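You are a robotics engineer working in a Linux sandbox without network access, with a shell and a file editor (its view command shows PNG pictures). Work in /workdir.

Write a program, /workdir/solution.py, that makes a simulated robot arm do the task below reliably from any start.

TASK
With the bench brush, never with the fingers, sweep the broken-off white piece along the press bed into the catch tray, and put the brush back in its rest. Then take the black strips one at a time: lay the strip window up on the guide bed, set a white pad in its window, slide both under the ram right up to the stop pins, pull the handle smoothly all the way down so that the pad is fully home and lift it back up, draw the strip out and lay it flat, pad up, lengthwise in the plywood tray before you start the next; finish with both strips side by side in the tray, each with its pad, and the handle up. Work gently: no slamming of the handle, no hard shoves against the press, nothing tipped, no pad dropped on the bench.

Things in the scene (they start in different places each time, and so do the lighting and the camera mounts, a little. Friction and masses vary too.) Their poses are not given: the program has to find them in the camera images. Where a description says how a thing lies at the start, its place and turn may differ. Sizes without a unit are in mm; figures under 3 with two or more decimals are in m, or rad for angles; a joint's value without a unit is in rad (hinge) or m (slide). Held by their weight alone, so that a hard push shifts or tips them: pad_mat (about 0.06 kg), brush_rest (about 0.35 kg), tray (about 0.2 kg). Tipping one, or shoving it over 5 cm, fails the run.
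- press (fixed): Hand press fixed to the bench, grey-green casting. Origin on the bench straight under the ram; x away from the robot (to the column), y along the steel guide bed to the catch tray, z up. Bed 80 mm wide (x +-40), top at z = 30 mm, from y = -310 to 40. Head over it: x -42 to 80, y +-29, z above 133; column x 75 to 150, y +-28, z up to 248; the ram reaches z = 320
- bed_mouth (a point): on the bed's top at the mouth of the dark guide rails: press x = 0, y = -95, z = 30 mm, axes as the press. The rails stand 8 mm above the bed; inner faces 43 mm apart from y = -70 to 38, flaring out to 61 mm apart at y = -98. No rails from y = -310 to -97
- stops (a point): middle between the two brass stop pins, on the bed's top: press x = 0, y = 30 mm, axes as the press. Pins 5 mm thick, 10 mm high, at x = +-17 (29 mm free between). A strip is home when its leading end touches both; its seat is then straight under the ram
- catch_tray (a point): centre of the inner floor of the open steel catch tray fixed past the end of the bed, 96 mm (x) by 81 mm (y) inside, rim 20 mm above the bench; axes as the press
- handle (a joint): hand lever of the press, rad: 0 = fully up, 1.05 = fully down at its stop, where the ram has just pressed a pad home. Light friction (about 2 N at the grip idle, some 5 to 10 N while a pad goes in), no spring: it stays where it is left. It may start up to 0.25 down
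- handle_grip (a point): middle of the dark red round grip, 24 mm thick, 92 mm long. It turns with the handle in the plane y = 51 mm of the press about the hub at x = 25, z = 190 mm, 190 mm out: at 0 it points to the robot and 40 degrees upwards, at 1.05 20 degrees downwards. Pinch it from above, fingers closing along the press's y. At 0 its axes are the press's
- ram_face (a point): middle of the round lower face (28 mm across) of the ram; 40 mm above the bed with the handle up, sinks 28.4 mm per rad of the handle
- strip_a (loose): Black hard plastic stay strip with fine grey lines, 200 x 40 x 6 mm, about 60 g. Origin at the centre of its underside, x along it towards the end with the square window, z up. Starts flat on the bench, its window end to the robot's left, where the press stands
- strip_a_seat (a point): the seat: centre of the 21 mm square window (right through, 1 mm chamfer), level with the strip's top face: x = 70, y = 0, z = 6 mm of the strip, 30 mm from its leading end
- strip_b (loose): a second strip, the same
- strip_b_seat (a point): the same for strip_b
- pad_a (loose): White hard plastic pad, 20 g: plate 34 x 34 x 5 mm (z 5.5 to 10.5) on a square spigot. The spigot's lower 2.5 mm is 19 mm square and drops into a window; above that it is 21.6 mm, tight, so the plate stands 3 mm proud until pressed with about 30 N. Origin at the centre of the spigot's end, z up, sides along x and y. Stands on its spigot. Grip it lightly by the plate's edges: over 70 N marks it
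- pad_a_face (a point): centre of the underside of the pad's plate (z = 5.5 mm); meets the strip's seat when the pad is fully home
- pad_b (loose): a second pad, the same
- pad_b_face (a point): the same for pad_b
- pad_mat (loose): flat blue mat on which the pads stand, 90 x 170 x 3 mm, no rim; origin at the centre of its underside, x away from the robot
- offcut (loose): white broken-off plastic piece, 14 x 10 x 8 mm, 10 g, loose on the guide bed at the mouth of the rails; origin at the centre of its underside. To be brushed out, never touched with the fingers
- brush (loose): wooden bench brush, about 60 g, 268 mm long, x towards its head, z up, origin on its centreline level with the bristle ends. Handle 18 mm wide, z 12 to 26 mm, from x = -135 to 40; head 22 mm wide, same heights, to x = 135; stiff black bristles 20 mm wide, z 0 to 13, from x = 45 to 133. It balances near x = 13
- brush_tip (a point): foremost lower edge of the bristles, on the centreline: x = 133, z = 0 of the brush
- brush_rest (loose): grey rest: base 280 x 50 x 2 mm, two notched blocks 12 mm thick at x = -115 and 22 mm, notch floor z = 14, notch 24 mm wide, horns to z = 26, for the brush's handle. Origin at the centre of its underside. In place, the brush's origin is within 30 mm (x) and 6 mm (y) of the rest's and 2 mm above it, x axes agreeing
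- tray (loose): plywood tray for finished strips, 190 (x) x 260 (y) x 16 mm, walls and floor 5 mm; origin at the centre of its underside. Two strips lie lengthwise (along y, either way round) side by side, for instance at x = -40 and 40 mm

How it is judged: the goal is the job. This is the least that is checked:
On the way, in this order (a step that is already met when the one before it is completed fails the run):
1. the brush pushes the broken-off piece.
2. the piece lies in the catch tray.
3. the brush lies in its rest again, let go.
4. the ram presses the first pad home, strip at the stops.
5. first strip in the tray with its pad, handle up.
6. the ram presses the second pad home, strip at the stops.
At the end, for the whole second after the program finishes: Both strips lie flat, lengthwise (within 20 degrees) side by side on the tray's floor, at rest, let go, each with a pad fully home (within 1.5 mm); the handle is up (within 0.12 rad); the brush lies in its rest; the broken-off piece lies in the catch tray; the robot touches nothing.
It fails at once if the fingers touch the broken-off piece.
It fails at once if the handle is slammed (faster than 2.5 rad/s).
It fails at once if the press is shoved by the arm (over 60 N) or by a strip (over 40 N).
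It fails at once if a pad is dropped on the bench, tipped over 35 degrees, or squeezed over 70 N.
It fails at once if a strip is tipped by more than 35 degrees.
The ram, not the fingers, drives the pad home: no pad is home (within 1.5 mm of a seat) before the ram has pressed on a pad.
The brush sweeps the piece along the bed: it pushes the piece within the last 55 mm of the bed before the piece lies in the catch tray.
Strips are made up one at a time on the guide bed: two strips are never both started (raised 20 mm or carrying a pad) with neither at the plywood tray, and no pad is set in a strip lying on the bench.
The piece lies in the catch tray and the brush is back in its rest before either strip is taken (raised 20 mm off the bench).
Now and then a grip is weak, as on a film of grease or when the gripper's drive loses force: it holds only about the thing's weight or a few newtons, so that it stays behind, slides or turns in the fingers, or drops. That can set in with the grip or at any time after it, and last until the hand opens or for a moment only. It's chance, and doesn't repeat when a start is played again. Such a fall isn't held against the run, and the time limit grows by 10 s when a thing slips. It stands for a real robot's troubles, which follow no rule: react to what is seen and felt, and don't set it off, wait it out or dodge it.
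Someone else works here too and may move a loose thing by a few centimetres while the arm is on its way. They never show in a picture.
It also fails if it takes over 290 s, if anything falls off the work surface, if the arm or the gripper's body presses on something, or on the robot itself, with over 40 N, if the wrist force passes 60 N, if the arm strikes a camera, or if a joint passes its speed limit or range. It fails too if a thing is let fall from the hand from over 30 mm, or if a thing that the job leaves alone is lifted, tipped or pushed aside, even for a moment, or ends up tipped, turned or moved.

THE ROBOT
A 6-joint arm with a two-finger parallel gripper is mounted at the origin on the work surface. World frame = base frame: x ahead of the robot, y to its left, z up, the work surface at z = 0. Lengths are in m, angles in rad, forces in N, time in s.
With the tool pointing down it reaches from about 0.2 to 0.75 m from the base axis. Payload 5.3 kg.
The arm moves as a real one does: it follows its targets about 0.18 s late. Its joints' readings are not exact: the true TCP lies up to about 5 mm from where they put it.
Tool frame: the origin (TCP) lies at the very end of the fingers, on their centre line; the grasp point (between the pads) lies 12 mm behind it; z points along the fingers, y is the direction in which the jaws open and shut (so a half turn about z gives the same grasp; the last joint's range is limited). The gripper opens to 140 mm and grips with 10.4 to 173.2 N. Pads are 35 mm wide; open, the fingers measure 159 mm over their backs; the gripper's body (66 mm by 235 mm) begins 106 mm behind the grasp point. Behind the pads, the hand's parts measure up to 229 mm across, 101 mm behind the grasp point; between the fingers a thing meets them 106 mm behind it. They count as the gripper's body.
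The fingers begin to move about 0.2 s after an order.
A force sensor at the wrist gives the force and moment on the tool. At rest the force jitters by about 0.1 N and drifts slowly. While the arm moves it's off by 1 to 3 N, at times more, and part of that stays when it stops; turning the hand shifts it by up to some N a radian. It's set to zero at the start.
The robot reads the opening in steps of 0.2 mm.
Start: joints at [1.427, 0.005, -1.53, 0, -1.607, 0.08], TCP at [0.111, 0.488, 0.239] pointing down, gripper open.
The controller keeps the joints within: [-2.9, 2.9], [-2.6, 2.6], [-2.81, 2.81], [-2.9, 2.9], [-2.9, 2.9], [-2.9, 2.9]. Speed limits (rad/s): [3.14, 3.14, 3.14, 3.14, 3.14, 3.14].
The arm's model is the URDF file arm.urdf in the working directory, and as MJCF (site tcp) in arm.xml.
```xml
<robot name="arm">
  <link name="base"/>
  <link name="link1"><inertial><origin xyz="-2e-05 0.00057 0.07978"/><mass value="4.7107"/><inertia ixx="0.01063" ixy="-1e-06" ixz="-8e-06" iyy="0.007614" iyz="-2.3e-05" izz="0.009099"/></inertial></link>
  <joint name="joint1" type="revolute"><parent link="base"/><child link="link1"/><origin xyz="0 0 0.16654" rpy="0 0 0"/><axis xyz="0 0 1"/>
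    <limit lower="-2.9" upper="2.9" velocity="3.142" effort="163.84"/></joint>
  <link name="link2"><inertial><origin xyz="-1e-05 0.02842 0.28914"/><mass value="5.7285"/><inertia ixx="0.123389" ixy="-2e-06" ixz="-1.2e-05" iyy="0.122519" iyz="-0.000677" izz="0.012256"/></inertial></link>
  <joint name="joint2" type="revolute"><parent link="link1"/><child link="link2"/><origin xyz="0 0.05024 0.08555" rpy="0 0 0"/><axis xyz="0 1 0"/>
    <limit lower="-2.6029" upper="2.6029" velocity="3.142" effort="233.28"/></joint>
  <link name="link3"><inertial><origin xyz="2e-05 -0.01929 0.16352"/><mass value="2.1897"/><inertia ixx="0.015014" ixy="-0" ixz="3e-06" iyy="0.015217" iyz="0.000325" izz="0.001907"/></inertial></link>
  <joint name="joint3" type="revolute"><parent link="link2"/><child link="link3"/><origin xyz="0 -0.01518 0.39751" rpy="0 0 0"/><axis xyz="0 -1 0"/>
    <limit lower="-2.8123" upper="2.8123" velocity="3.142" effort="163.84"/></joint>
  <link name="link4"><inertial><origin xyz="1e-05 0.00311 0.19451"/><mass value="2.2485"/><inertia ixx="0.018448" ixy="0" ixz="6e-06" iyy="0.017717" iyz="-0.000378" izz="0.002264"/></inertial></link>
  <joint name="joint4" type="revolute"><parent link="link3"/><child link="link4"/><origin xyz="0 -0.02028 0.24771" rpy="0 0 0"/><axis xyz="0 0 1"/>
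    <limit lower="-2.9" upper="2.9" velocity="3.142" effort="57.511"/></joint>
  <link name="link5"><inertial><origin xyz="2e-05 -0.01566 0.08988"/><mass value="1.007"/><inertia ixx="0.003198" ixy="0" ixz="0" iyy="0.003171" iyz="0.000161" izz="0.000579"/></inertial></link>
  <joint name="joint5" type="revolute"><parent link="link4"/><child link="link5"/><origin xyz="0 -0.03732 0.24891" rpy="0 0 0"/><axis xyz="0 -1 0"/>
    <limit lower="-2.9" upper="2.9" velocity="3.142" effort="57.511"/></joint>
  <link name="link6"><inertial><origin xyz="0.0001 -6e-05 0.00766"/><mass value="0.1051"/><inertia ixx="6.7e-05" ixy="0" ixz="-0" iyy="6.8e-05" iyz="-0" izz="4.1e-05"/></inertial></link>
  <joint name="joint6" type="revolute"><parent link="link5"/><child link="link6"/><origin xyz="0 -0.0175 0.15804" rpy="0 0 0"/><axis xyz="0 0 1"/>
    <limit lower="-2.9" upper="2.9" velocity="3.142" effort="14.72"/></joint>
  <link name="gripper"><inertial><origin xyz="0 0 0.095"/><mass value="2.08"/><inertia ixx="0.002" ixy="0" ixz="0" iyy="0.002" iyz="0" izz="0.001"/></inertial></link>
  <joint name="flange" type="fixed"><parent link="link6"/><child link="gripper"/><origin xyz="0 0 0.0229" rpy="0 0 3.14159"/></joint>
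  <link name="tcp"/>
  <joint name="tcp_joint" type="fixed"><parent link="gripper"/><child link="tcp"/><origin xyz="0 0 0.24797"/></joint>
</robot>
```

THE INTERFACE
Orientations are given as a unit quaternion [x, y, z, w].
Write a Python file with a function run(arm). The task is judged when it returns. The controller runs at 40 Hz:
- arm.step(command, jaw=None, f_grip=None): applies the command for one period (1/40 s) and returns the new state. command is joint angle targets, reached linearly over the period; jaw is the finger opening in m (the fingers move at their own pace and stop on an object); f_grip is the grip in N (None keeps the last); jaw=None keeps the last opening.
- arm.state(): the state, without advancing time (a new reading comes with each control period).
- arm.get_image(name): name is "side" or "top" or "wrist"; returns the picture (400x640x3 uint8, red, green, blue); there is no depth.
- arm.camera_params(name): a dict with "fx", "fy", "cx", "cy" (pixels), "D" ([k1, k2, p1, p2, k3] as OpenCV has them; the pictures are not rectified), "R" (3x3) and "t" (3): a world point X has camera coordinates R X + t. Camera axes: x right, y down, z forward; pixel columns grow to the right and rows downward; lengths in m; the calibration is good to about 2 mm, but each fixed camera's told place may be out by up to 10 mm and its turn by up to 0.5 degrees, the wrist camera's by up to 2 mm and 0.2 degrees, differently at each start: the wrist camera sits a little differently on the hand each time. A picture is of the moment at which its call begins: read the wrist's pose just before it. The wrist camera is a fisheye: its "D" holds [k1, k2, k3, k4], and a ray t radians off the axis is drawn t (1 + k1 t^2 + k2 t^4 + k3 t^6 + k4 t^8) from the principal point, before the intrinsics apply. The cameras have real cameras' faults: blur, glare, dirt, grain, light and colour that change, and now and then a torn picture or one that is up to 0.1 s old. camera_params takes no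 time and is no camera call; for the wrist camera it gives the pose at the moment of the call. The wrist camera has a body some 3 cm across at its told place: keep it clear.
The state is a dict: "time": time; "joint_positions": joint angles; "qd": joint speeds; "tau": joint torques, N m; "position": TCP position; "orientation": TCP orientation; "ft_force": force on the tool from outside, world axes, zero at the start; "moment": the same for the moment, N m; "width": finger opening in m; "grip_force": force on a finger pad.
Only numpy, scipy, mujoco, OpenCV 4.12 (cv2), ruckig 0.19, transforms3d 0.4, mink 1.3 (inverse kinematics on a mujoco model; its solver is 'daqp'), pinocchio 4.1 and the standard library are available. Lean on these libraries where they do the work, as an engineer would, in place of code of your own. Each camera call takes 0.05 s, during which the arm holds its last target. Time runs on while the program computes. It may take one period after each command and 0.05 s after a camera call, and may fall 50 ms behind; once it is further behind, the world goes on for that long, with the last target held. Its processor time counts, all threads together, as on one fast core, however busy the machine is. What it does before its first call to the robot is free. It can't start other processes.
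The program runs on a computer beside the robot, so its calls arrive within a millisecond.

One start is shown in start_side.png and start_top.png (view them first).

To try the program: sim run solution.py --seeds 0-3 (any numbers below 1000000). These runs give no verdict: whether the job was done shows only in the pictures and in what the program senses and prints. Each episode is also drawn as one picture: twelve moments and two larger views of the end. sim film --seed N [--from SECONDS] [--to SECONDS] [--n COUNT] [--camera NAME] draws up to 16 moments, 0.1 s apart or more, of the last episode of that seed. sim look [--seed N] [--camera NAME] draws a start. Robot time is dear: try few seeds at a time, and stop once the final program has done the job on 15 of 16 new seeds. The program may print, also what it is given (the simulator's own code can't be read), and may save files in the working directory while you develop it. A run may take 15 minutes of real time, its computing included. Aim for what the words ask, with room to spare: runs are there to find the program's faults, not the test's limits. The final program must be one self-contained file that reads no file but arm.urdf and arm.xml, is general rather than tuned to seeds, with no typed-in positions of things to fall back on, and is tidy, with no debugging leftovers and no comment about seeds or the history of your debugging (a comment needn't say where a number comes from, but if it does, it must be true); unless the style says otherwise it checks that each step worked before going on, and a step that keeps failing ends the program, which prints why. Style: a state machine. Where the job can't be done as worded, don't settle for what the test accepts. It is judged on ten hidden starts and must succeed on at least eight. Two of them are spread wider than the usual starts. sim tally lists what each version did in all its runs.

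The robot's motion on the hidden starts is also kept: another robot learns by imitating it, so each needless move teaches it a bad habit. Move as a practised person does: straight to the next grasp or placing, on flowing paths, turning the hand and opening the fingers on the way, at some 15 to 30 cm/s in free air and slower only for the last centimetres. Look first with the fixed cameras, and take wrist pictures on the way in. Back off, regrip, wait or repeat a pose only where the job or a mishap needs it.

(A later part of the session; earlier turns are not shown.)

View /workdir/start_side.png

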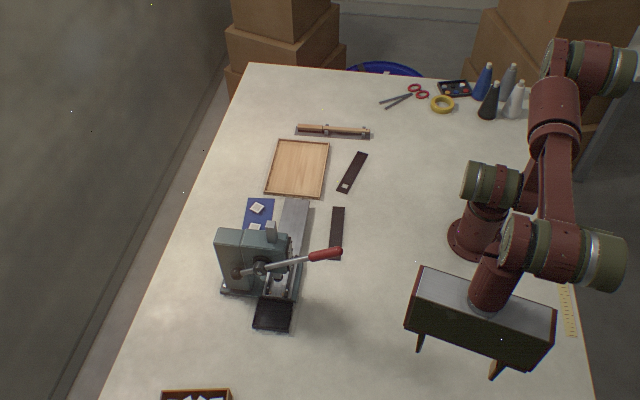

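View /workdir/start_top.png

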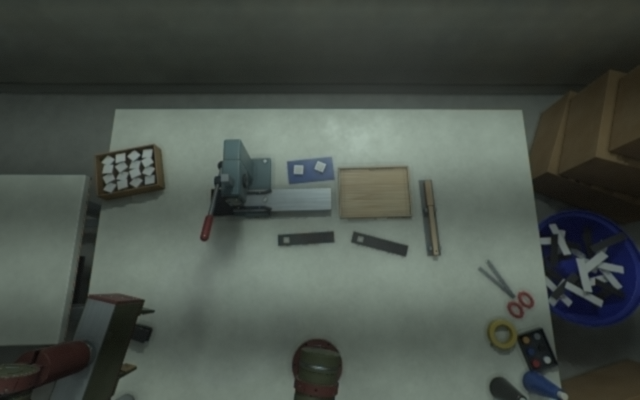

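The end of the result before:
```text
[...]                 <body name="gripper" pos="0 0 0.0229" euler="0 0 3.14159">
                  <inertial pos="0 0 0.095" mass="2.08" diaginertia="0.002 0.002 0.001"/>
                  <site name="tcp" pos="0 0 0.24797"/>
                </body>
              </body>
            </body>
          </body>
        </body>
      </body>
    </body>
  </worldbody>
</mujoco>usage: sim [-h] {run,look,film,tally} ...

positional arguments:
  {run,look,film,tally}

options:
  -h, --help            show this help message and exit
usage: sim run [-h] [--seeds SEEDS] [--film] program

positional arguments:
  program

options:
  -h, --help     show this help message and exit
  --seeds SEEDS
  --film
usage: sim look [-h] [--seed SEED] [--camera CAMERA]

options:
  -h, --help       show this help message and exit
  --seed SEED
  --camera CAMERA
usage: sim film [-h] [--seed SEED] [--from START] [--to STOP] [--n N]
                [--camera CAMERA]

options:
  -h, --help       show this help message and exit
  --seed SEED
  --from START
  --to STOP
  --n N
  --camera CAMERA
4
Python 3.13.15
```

```bash
cd /workdir; for s in 1 2 3; do sim look --seed $s --camera top; done; sim look --seed 1 --camera wrist; sim look --seed 1; ls -la pics; sim tally; python -c "import cv2,ruckig,mink,pinocchio,scipy;print(cv2.__version__)"; pip list 2>/dev/null
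```

```text
picture: /workdir/pics/look_1.png
picture: /workdir/pics/look_2.png
picture: /workdir/pics/look_3.png
picture: /workdir/pics/look_4.png
picture: /workdir/pics/look_5.png
total 1308
drwxr-xr-x 2 agent agent   4096 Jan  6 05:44 .
drwxr-xr-x 3 agent agent   4096 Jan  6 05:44 ..
-rw-r--r-- 1 agent agent 241472 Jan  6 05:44 look_1.png
-rw-r--r-- 1 agent agent 277647 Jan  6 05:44 look_2.png
-rw-r--r-- 1 agent agent 249098 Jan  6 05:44 look_3.png
-rw-r--r-- 1 agent agent 206627 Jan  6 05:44 look_4.png
-rw-r--r-- 1 agent agent 348527 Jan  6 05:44 look_5.png
no runs yet
4.12.0
```

View /workdir/pics/look_1.png

View /workdir/pics/look_2.png

View /workdir/pics/look_3.png

View /workdir/pics/look_4.png

View /workdir/pics/look_5.png

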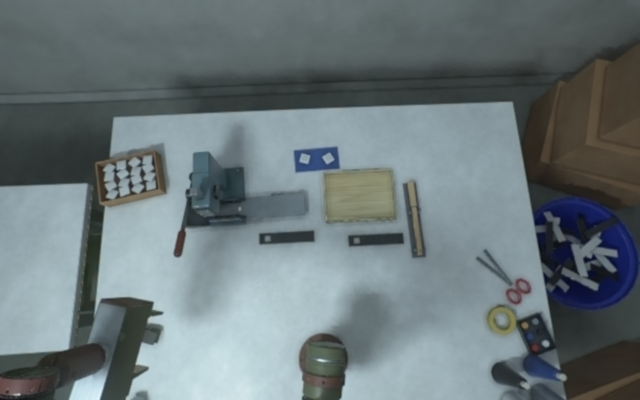

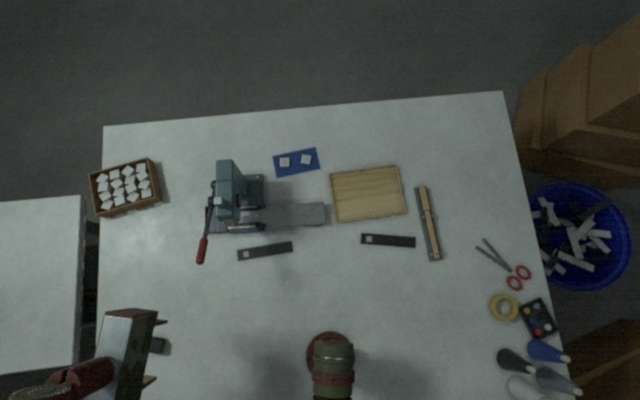

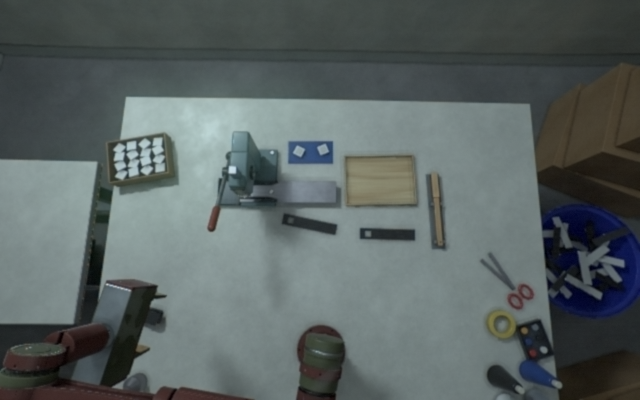

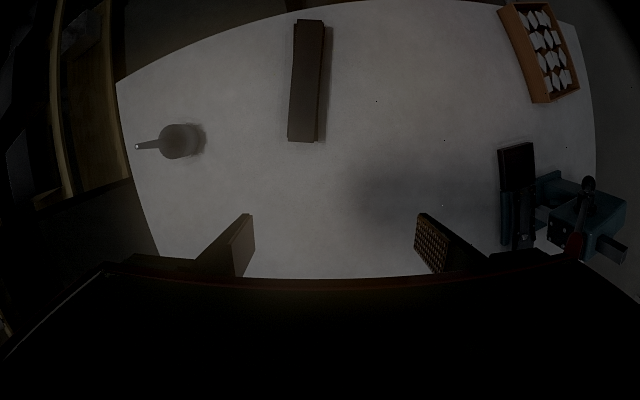

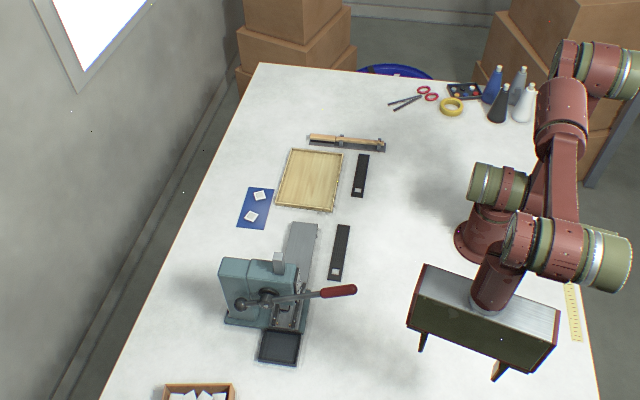

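```bash
cd /workdir; mkdir -p dev data; cat > dev/cap.py <<'E'
import numpy as np, pickle, os, time
def run(arm):
    d={'state':arm.state()}
    for n in ('top','side','wrist'):
        d[n]=(arm.camera_params(n),[arm.get_image(n) for _ in range(3)])
    k=len([f for f in os.listdir('/workdir/data') if f.startswith('cap')])
    pickle.dump(d,open('/workdir/data/cap_%d.pkl'%time.time_ns(),'wb'))
    np.set_printoptions(precision=4,suppress=True)
    for n in ('top','side','wrist'):
        p=d[n][0]; R=np.array(p['R']);print(n,{k:np.round(p[k],3) for k in ('fx','fy','cx','cy','D')},-R.T@np.array(p['t']),R.ravel())
    print(d['state'])
E
time sim run dev/cap.py --seeds 0-3; ls data pics
```

```text
seed 0: ran (1.75 s)
  peaks (forces smoothed over 0.04 s; joint_speed as a share of its limit): {'wrist_N': 0.05, 'joint_speed': 0.0}
  printed:
    top {'fx': np.float64(366.267), 'fy': np.float64(366.267), 'cx': np.float64(319.5), 'cy': np.float64(199.5), 'D': array([-0.05,  0.06,  0.  ,  0.  ,  0.  ])} [ 0.2645 -0.0122  1.3074] [-0.0276 -0.9996 -0.0026 -0.9759  0.0275 -0.2164  0.2164 -0.0035 -0.9763]
    side {'fx': np.float64(489.59), 'fy': np.float64(489.59), 'cx': np.float64(316.41), 'cy': np.float64(177.19), 'D': array([0., 0., 0., 0., 0.])} [0.3067 0.919  1.2276] [-0.9733 -0.2289  0.0165 -0.18    0.7166 -0.6738  0.1424 -0.6588 -0.7387]
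    wrist {'fx': np.float64(265.145), 'fy': np.float64(265.475), 'cx': np.float64(315.96), 'cy': np.float64(198.75), 'D': array([-0.018, -0.001, -0.001,  0.   ])} [0.1119 0.5723 0.4455] [ 0.9752 -0.2212  0.0009 -0.2141 -0.943   0.2547 -0.0555 -0.2486 -0.967 ]
    {'time': 0.0, 'joint_positions': array([ 1.4272,  0.0056, -1.5302,  0.0002, -1.6067,  0.0801]), 'qd': array([ 0.0004, -0.0003, -0.001 ,  0.0001, -0.    , -0.0003]), 'tau': array([  0.0036, -32.5624,  34.3308,  -1.6486,  -0.0028,   0.0017]), 'position': array([0.1109, 0.4873, 0.2381]), 'orientation': array([ 0.7816,  0.6237, -0.0004,  0.0002]), 'ft_force': array([0., 0., 0.]), 'moment': array([-0.0001, -0.001 ,  0.0006]), 'grip_force': 0.0, 'width': 0.140379}
seed 1: ran (1.75 s)
  peaks (forces smoothed over 0.04 s; joint_speed as a share of its limit): {'wrist_N': 0.05, 'joint_speed': 0.0}
  printed:
    top {'fx': np.float64(366.267), 'fy': np.float64(366.267), 'cx': np.float64(319.5), 'cy': np.float64(199.5), 'D': array([-0.05,  0.06,  0.  ,  0.  ,  0.  ])} [ 0.2421 -0.0001  1.3253] [-0.039  -0.9992 -0.0124 -0.9737  0.0408 -0.2241  0.2244  0.0033 -0.9745]
    side {'fx': np.float64(489.59), 'fy': np.float64(489.59), 'cx': np.float64(316.41), 'cy': np.float64(177.19), 'D': array([0., 0., 0., 0., 0.])} [0.3064 0.933  1.2425] [-0.9811 -0.1933 -0.0129 -0.1346  0.7279 -0.6723  0.1393 -0.6579 -0.7401]
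    wrist {'fx': np.float64(265.145), 'fy': np.float64(265.475), 'cx': np.float64(315.96), 'cy': np.float64(198.75), 'D': array([-0.018, -0.001, -0.001,  0.   ])} [0.1119 0.5723 0.4455] [ 0.9752 -0.2212  0.0009 -0.2141 -0.943   0.2547 -0.0555 -0.2486 -0.967 ]
    {'time': 0.0, 'joint_positions': array([ 1.4272,  0.0056, -1.5302,  0.0001, -1.6067,  0.0802]), 'qd': array([-0.0002,  0.0001, -0.0009,  0.0003,  0.0014,  0.0004]), 'tau': array([  0.0045, -32.5679,  34.3329,  -1.648 ,   0.0018,   0.004 ]), 'position': array([0.1108, 0.4873, 0.238 ]), 'orientation': array([ 0.7816,  0.6237, -0.0004,  0.0003]), 'ft_force': array([0., 0., 0.]), 'moment': array([0.0118, 0.0079, 0.0045]), 'grip_force': 0.0, 'width': 0.140379}
seed 2: ran (1.75 s)
  peaks (forces smoothed over 0.04 s; joint_speed as a share of its limit): {'wrist_N': 0.05, 'joint_speed': 0.0}
  printed:
    top {'fx': np.float64(366.267), 'fy': np.float64(366.267), 'cx': np.float64(319.5), 'cy': np.float64(199.5), 'D': array([-0.05,  0.06,  0.  ,  0.  ,  0.  ])} [0.257  0.0149 1.3351] [-0.1003 -0.995   0.0014 -0.97    0.0975 -0.2228  0.2215 -0.0237 -0.9749]
    side {'fx': np.float64(489.59), 'fy': np.float64(489.59), 'cx': np.float64(316.41), 'cy': np.float64(177.19), 'D': array([0., 0., 0., 0., 0.])} [0.3038 0.9394 1.2649] [-0.9727 -0.2321 -0.0012 -0.1709  0.72   -0.6726  0.157  -0.654  -0.74  ]
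    wrist {'fx': np.float64(265.145), 'fy': np.float64(265.475), 'cx': np.float64(315.96), 'cy': np.float64(198.75), 'D': array([-0.018, -0.001, -0.001,  0.   ])} [0.1119 0.5723 0.4455] [ 0.9752 -0.2212  0.0009 -0.2141 -0.943   0.2547 -0.0555 -0.2486 -0.967 ]
    {'time': 0.0, 'joint_positions': array([ 1.4272,  0.0056, -1.5302,  0.0002, -1.6067,  0.0802]), 'qd': array([-0.0003, -0.0004,  0.0002,  0.0007,  0.001 , -0.0009]), 'tau': array([  0.0036, -32.5716,  34.3307,  -1.6487,  -0.0025,  -0.003 ]), 'position': array([0.1108, 0.4873, 0.238 ]), 'orientation': array([ 0.7816,  0.6237, -0.0004,  0.0003]), 'ft_force': array([0., 0., 0.]), 'moment': array([-0.0002,  0.0017,  0.0013]), 'grip_force': 0.0, 'width': 0.140379}
seed 3: ran (1.75 s)
  peaks (forces smoothed over 0.04 s; joint_speed as a share of its limit): {'wrist_N': 0.05, 'joint_speed': 0.0}
  printed:
    top {'fx': np.float64(366.267), 'fy': np.float64(366.267), 'cx': np.float64(319.5), 'cy': np.float64(199.5), 'D': array([-0.05,  0.06,  0.  ,  0.  ,  0.  ])} [ 0.2696 -0.0016  1.3352] [ 0.0232 -0.9997 -0.0037 -0.9815 -0.022  -0.1903  0.1901  0.008  -0.9817]
    side {'fx': np.float64(489.59), 'fy': np.float64(489.59), 'cx': np.float64(316.41), 'cy': np.float64(177.19), 'D': array([0., 0., 0., 0., 0.])} [0.2862 0.9467 1.2301] [-0.9756 -0.2194  0.0067 -0.162   0.6987 -0.6968  0.1482 -0.6809 -0.7172]
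    wrist {'fx': np.float64(265.145), 'fy': np.float64(265.475), 'cx': np.float64(315.96), 'cy': np.float64(198.75), 'D': array([-0.018, -0.001, -0.001,  0.   ])} [0.1119 0.5723 0.4455] [ 0.9752 -0.2212  0.0009 -0.2141 -0.943   0.2547 -0.0555 -0.2486 -0.967 ]
    {'time': 0.0, 'joint_positions': array([ 1.4272,  0.0056, -1.5302,  0.0002, -1.6067,  0.0802]), 'qd': array([-0.0004,  0.0003, -0.0002,  0.0008,  0.0004, -0.0007]), 'tau': array([  0.0001, -32.5778,  34.3297,  -1.644 ,  -0.0005,  -0.0006]), 'position': array([0.1108, 0.4873, 0.238 ]), 'orientation': array([ 0.7816,  0.6237, -0.0004,  0.0003]), 'ft_force': array([0., 0., 0.]), 'moment': array([-0.0093,  0.0015,  0.0071]), 'grip_force': 0.0, 'width': 0.140379}
4 run
data:
cap_1799214350865779420.pkl
cap_1799214351048754920.pkl
cap_1799214351491524155.pkl
cap_1799214352788404115.pkl

pics:
look_1.png
look_2.png
look_3.png
look_4.png
look_5.png

real	0m9.411s
user	0m0.036s
sys	0m0.017s
```

```bash
cd /workdir; i=0; for f in data/cap_*; do python -c "
import pickle,numpy as np
d=pickle.load(open('$f','rb'));p=d['top'][0];print('$f',-np.array(p['R']).T@p['t'])"; done
cat > dev/rect.py <<'E'
import pickle,numpy as np,cv2,glob
def proj(p,X):
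    R=np.array(p['R']);K=np.array([[p['fx'],0,p['cx']],[0,p['fy'],p['cy']],[0,0,1]])
    return cv2.projectPoints(X.reshape(-1,3),cv2.Rodrigues(R)[0],np.array(p['t']),K,np.array(p['D']))[0].reshape(X.shape[:-1]+(2,))
xs=np.arange(.8,.25,-.001);ys=np.arange(.55,-.55,-.001)
X=np.stack(np.broadcast_arrays(xs[:,None],ys[None],0.005),-1)
for i,f in enumerate(sorted(glob.glob('data/cap_*'))):
    d=pickle.load(open(f,'rb'));o=[]
    for n in('top','side'):
        uv=proj(d[n][0],X).astype(np.float32);im=np.median(d[n][1],0).astype(np.uint8)
        r=cv2.remap(im,uv[...,0],uv[...,1],cv2.INTER_CUBIC);o.append(np.clip(r*(220/np.percentile(r,95)),0,255).astype(np.uint8))
    cv2.imwrite(f'pics/rect{i}.png',np.vstack(o)[...,::-1])
E
python dev/rect.py
```

View /workdir/pics/rect0.png

View /workdir/pics/rect2.png

```text
data/cap_1799214350865779420.pkl [0.25699033 0.01493708 1.33510489]
data/cap_1799214351048754920.pkl [ 0.2695546  -0.00161216  1.33517139]
data/cap_1799214351491524155.pkl [ 2.42054361e-01 -1.05307242e-04  1.32532649e+00]
data/cap_1799214352788404115.pkl [ 0.26450749 -0.01218779  1.30744308]
```

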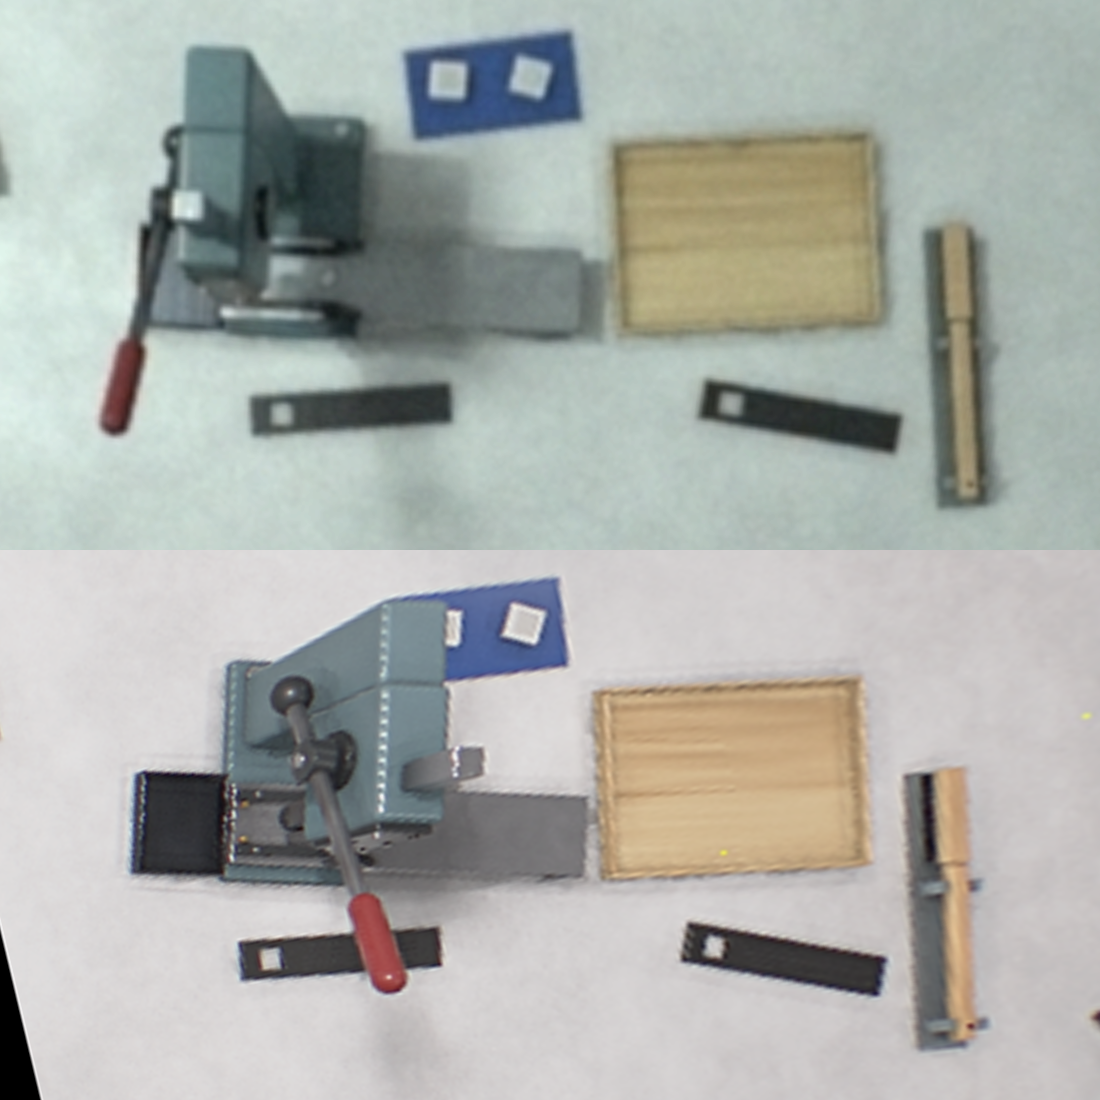

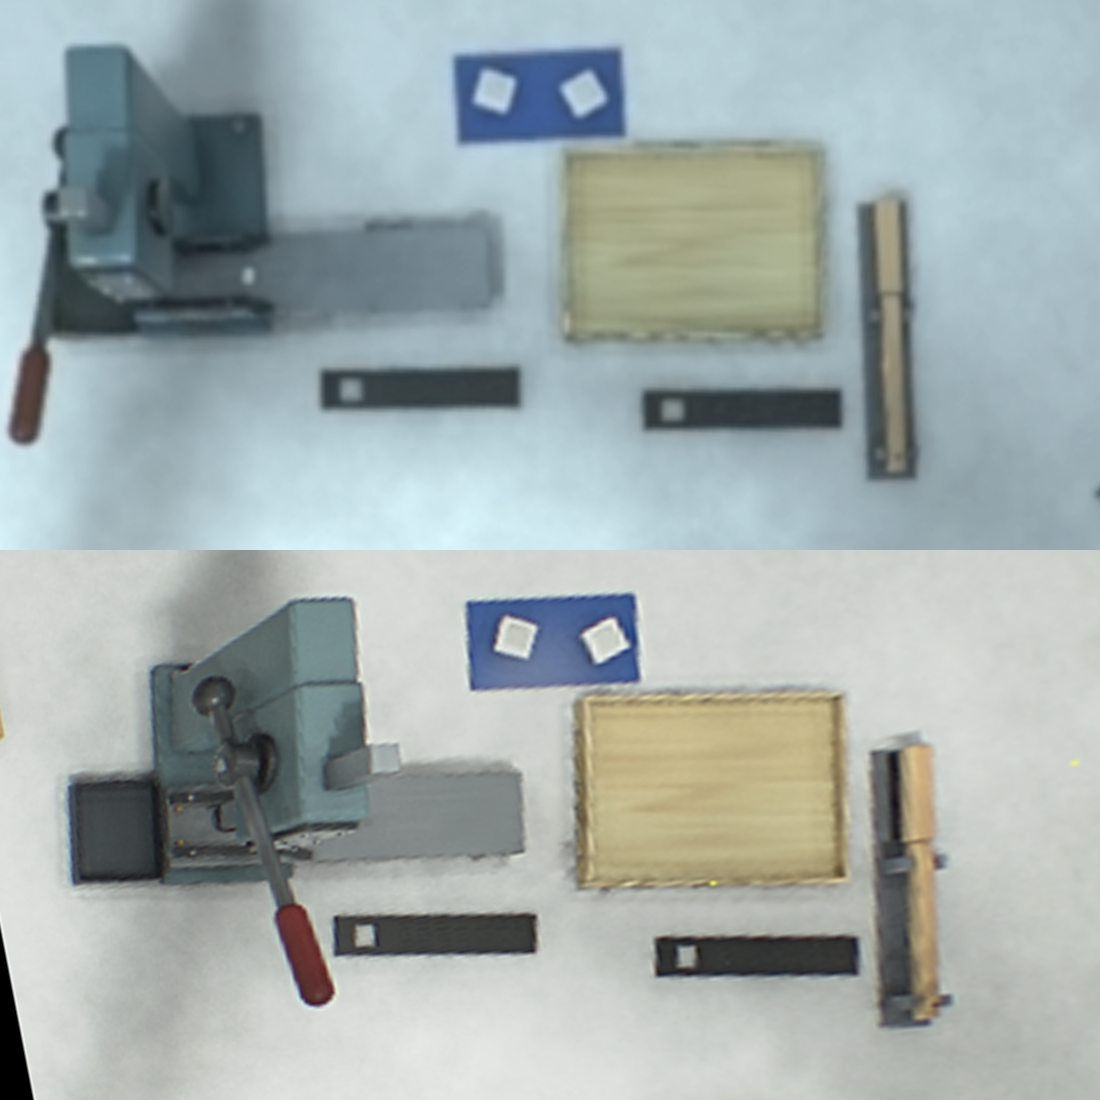

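```bash
cd /workdir; i=0; for s in 2 3 1 0; do f=$(ls data/cap_1* | head -1); mv $f data/cap$s.pkl; done
cat > dev/survey.py <<'E'
import numpy as np, pickle, mujoco, mink, ruckig, time
from scipy.spatial.transform import Rotation
DT=1/40
def rot(yaw,lean): return Rotation.from_euler('ZYX',[yaw,-lean,np.pi]).as_matrix()
class R:
    def __init__(s,arm):
        s.arm=arm; s.m=mujoco.MjModel.from_xml_path('arm.xml'); s.c=mink.Configuration(s.m)
        s.task=mink.FrameTask('tcp','site',1.0,1.0)
        s.st=arm.state(); s.c.update(s.st['joint_positions'])
        M=Rotation.from_quat(s.st['orientation']).as_matrix()
        s.p=np.r_[s.st['position'],np.arctan2(M[1,0],M[0,0]),0]; s.log=[]; s.jaw=.14
    def cmd(s,p):
        s.task.set_target(mink.SE3.from_rotation_and_translation(mink.SO3.from_matrix(rot(p[3],p[4])),p[:3]))
        for _ in range(2): s.c.integrate_inplace(mink.solve_ik(s.c,[s.task],1.0,'daqp',1e-8),1.0)
        s.st=s.arm.step(s.c.q.copy(),s.jaw,30); s.log.append((p.copy(),s.st)); s.p=p
    def go(s,p,v=.25,w=12):
        p=np.array(p,float);p0=s.p;T=max(.4,1.5*np.linalg.norm((p-p0)[:3])/v,1.5*abs(p-p0)[3:].max()/1.2);n=int(T/DT)
        for i in range(1,n+1):
            u=i/n;s.cmd(p0+(p-p0)*(3*u*u-2*u**3))
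        for i in range(w): s.cmd(p)
def run(arm):
    r=R(arm); shots=[]
    def shot(n):
        shots.append((n,arm.state(),arm.camera_params('wrist'),arm.get_image('wrist')))
    h=np.pi/2; px,py=.527,.352
    shot('start')
    r.go([.2,.45,.40,0,0]); r.go([px-.125,py+.051,.39,0,0]); shot('handle')
    r.go([px-.1,py-.2,.39,h,0]); shot('high')
    r.go([px,py-.19,.16,h,0]); shot('bed1')
    r.jaw=.07
    r.go([px,py-.19,.07,h,0]); shot('bed2')
    r.go([px,py-.15,.045,h,0]); shot('bed3')
    r.go([px,py-.28,.07,h,0]); shot('bed4')
    r.go([.71,.06,.07,h-.3,0]); shot('pad')
    r.go([.412,.125,.07,h,0]); shot('strip')
    r.go([.412,.125,.02,h,0]); shot('strip2')
    r.go([.412,.125,.07,h,0],w=0)
    r.go([.55,-.2,.07,h,0]); shot('tray')
    r.go([.40,-.33,.09,0,0]); shot('brush')
    r.go([.40,-.33,.04,0,0]); shot('brush2')
    r.go([.40,-.33,.07,0,0],w=0)
    r.jaw=.04
    r.go([.32,-.1,.02,h,0]); shot('bench')
    p=r.p.copy(); f0=r.st['ft_force'][2]
    while r.st['ft_force'][2]-f0<6 and p[2]>-.01:
        p=p.copy();p[2]-=.01*DT;r.cmd(p)
    for i in range(20): r.cmd(p)
    shot('touch')
    r.go(p+[0,0,.02,0,0])
    for j in (0.0,.14):
        r.jaw=j
        for i in range(60): r.cmd(r.p)
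        shot('jaw')
    pickle.dump((shots,r.log),open('/workdir/data/survey.pkl','wb'))
E
sim run dev/survey.py --seeds 1
cat > dev/show.py <<'E'
import pickle,numpy as np,cv2
shots,log=pickle.load(open('data/survey.pkl','rb'))
ims=[]
for n,s,p,im in shots:
    im=(255*(im/255.)**.6).astype(np.uint8)[:300].copy();cv2.putText(im,n,(5,295),0,.6,(255,255,0));ims.append(im[...,::-1])
for k in range(0,len(ims),4):
    g=(ims[k:k+4]+[ims[0]*0]*4)[:4]
    cv2.imwrite(f'pics/sv{k//4}.png',cv2.resize(np.vstack([np.hstack(g[:2]),np.hstack(g[2:])]),None,fx=1.5,fy=1.5,interpolation=cv2.INTER_CUBIC))
E
python dev/show.py
```

```text
seed 1: ran (31.5 s)
  peaks (forces smoothed over 0.04 s; joint_speed as a share of its limit): {'wrist_N': 31.47, 'joint_speed': 0.48}
seed 1 drawn, picture: /workdir/pics/film_5_1.png
1 run
```

View /workdir/pics/sv0.png

View /workdir/pics/sv1.png

View /workdir/pics/sv2.png

View /workdir/pics/sv3.png

View /workdir/pics/film_5_1.png

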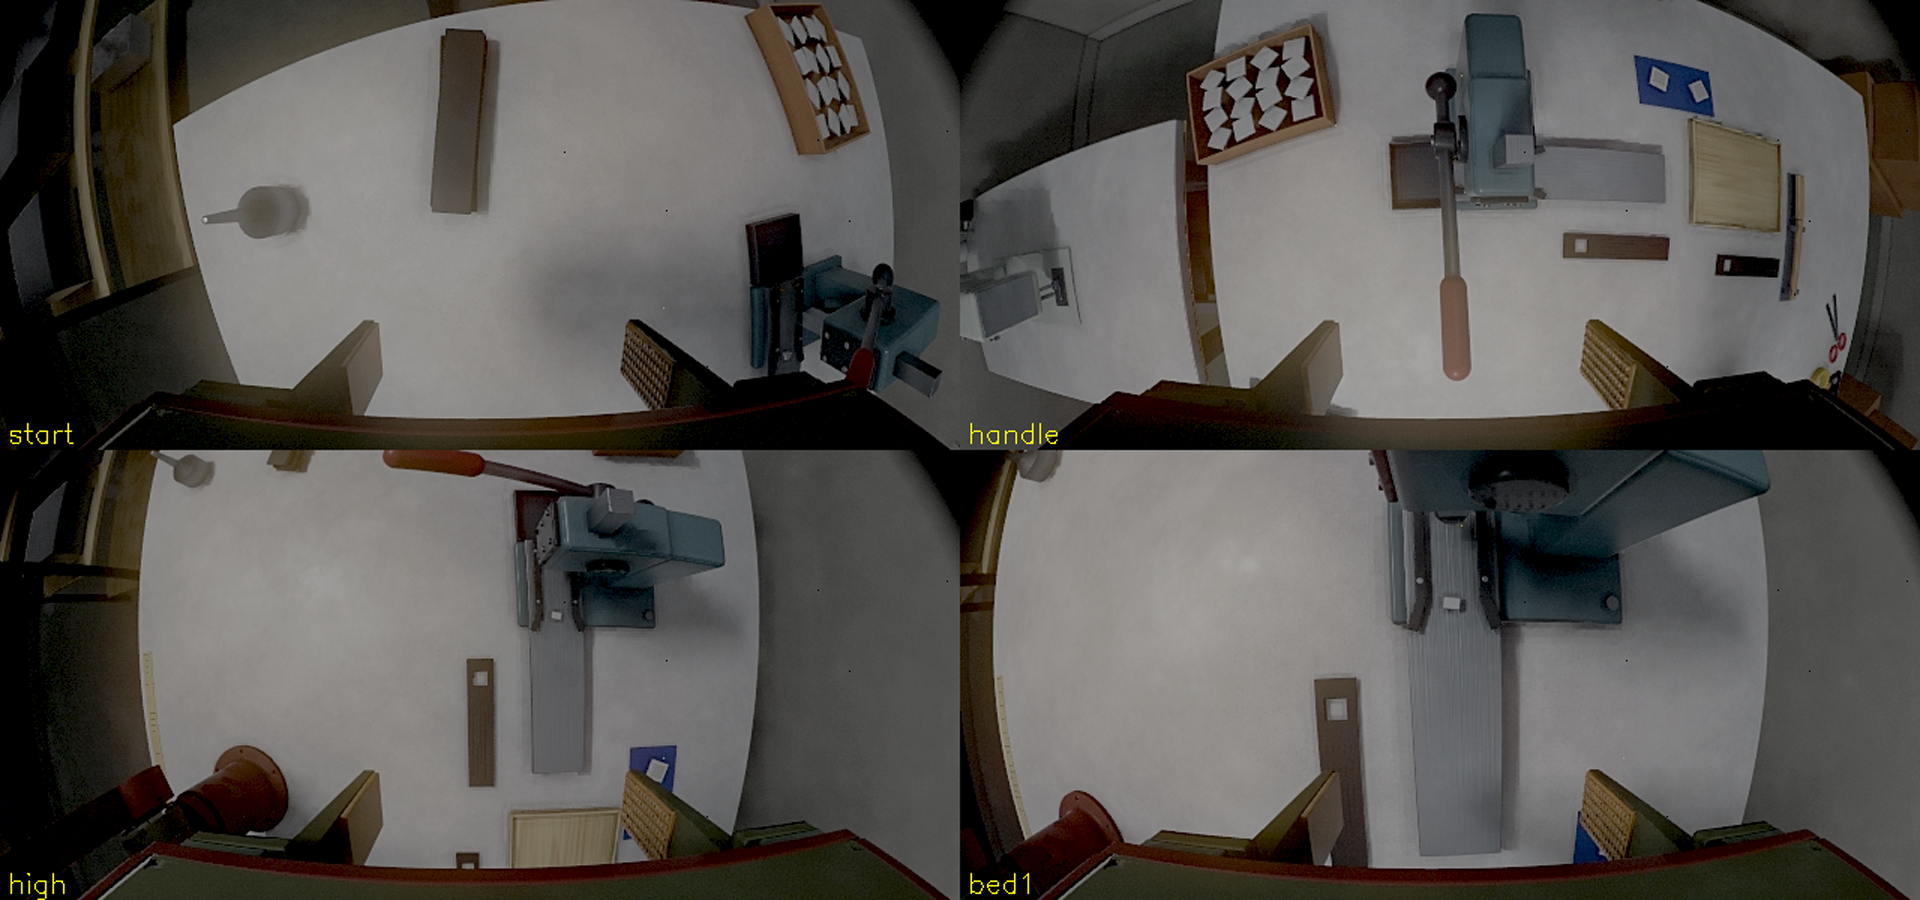

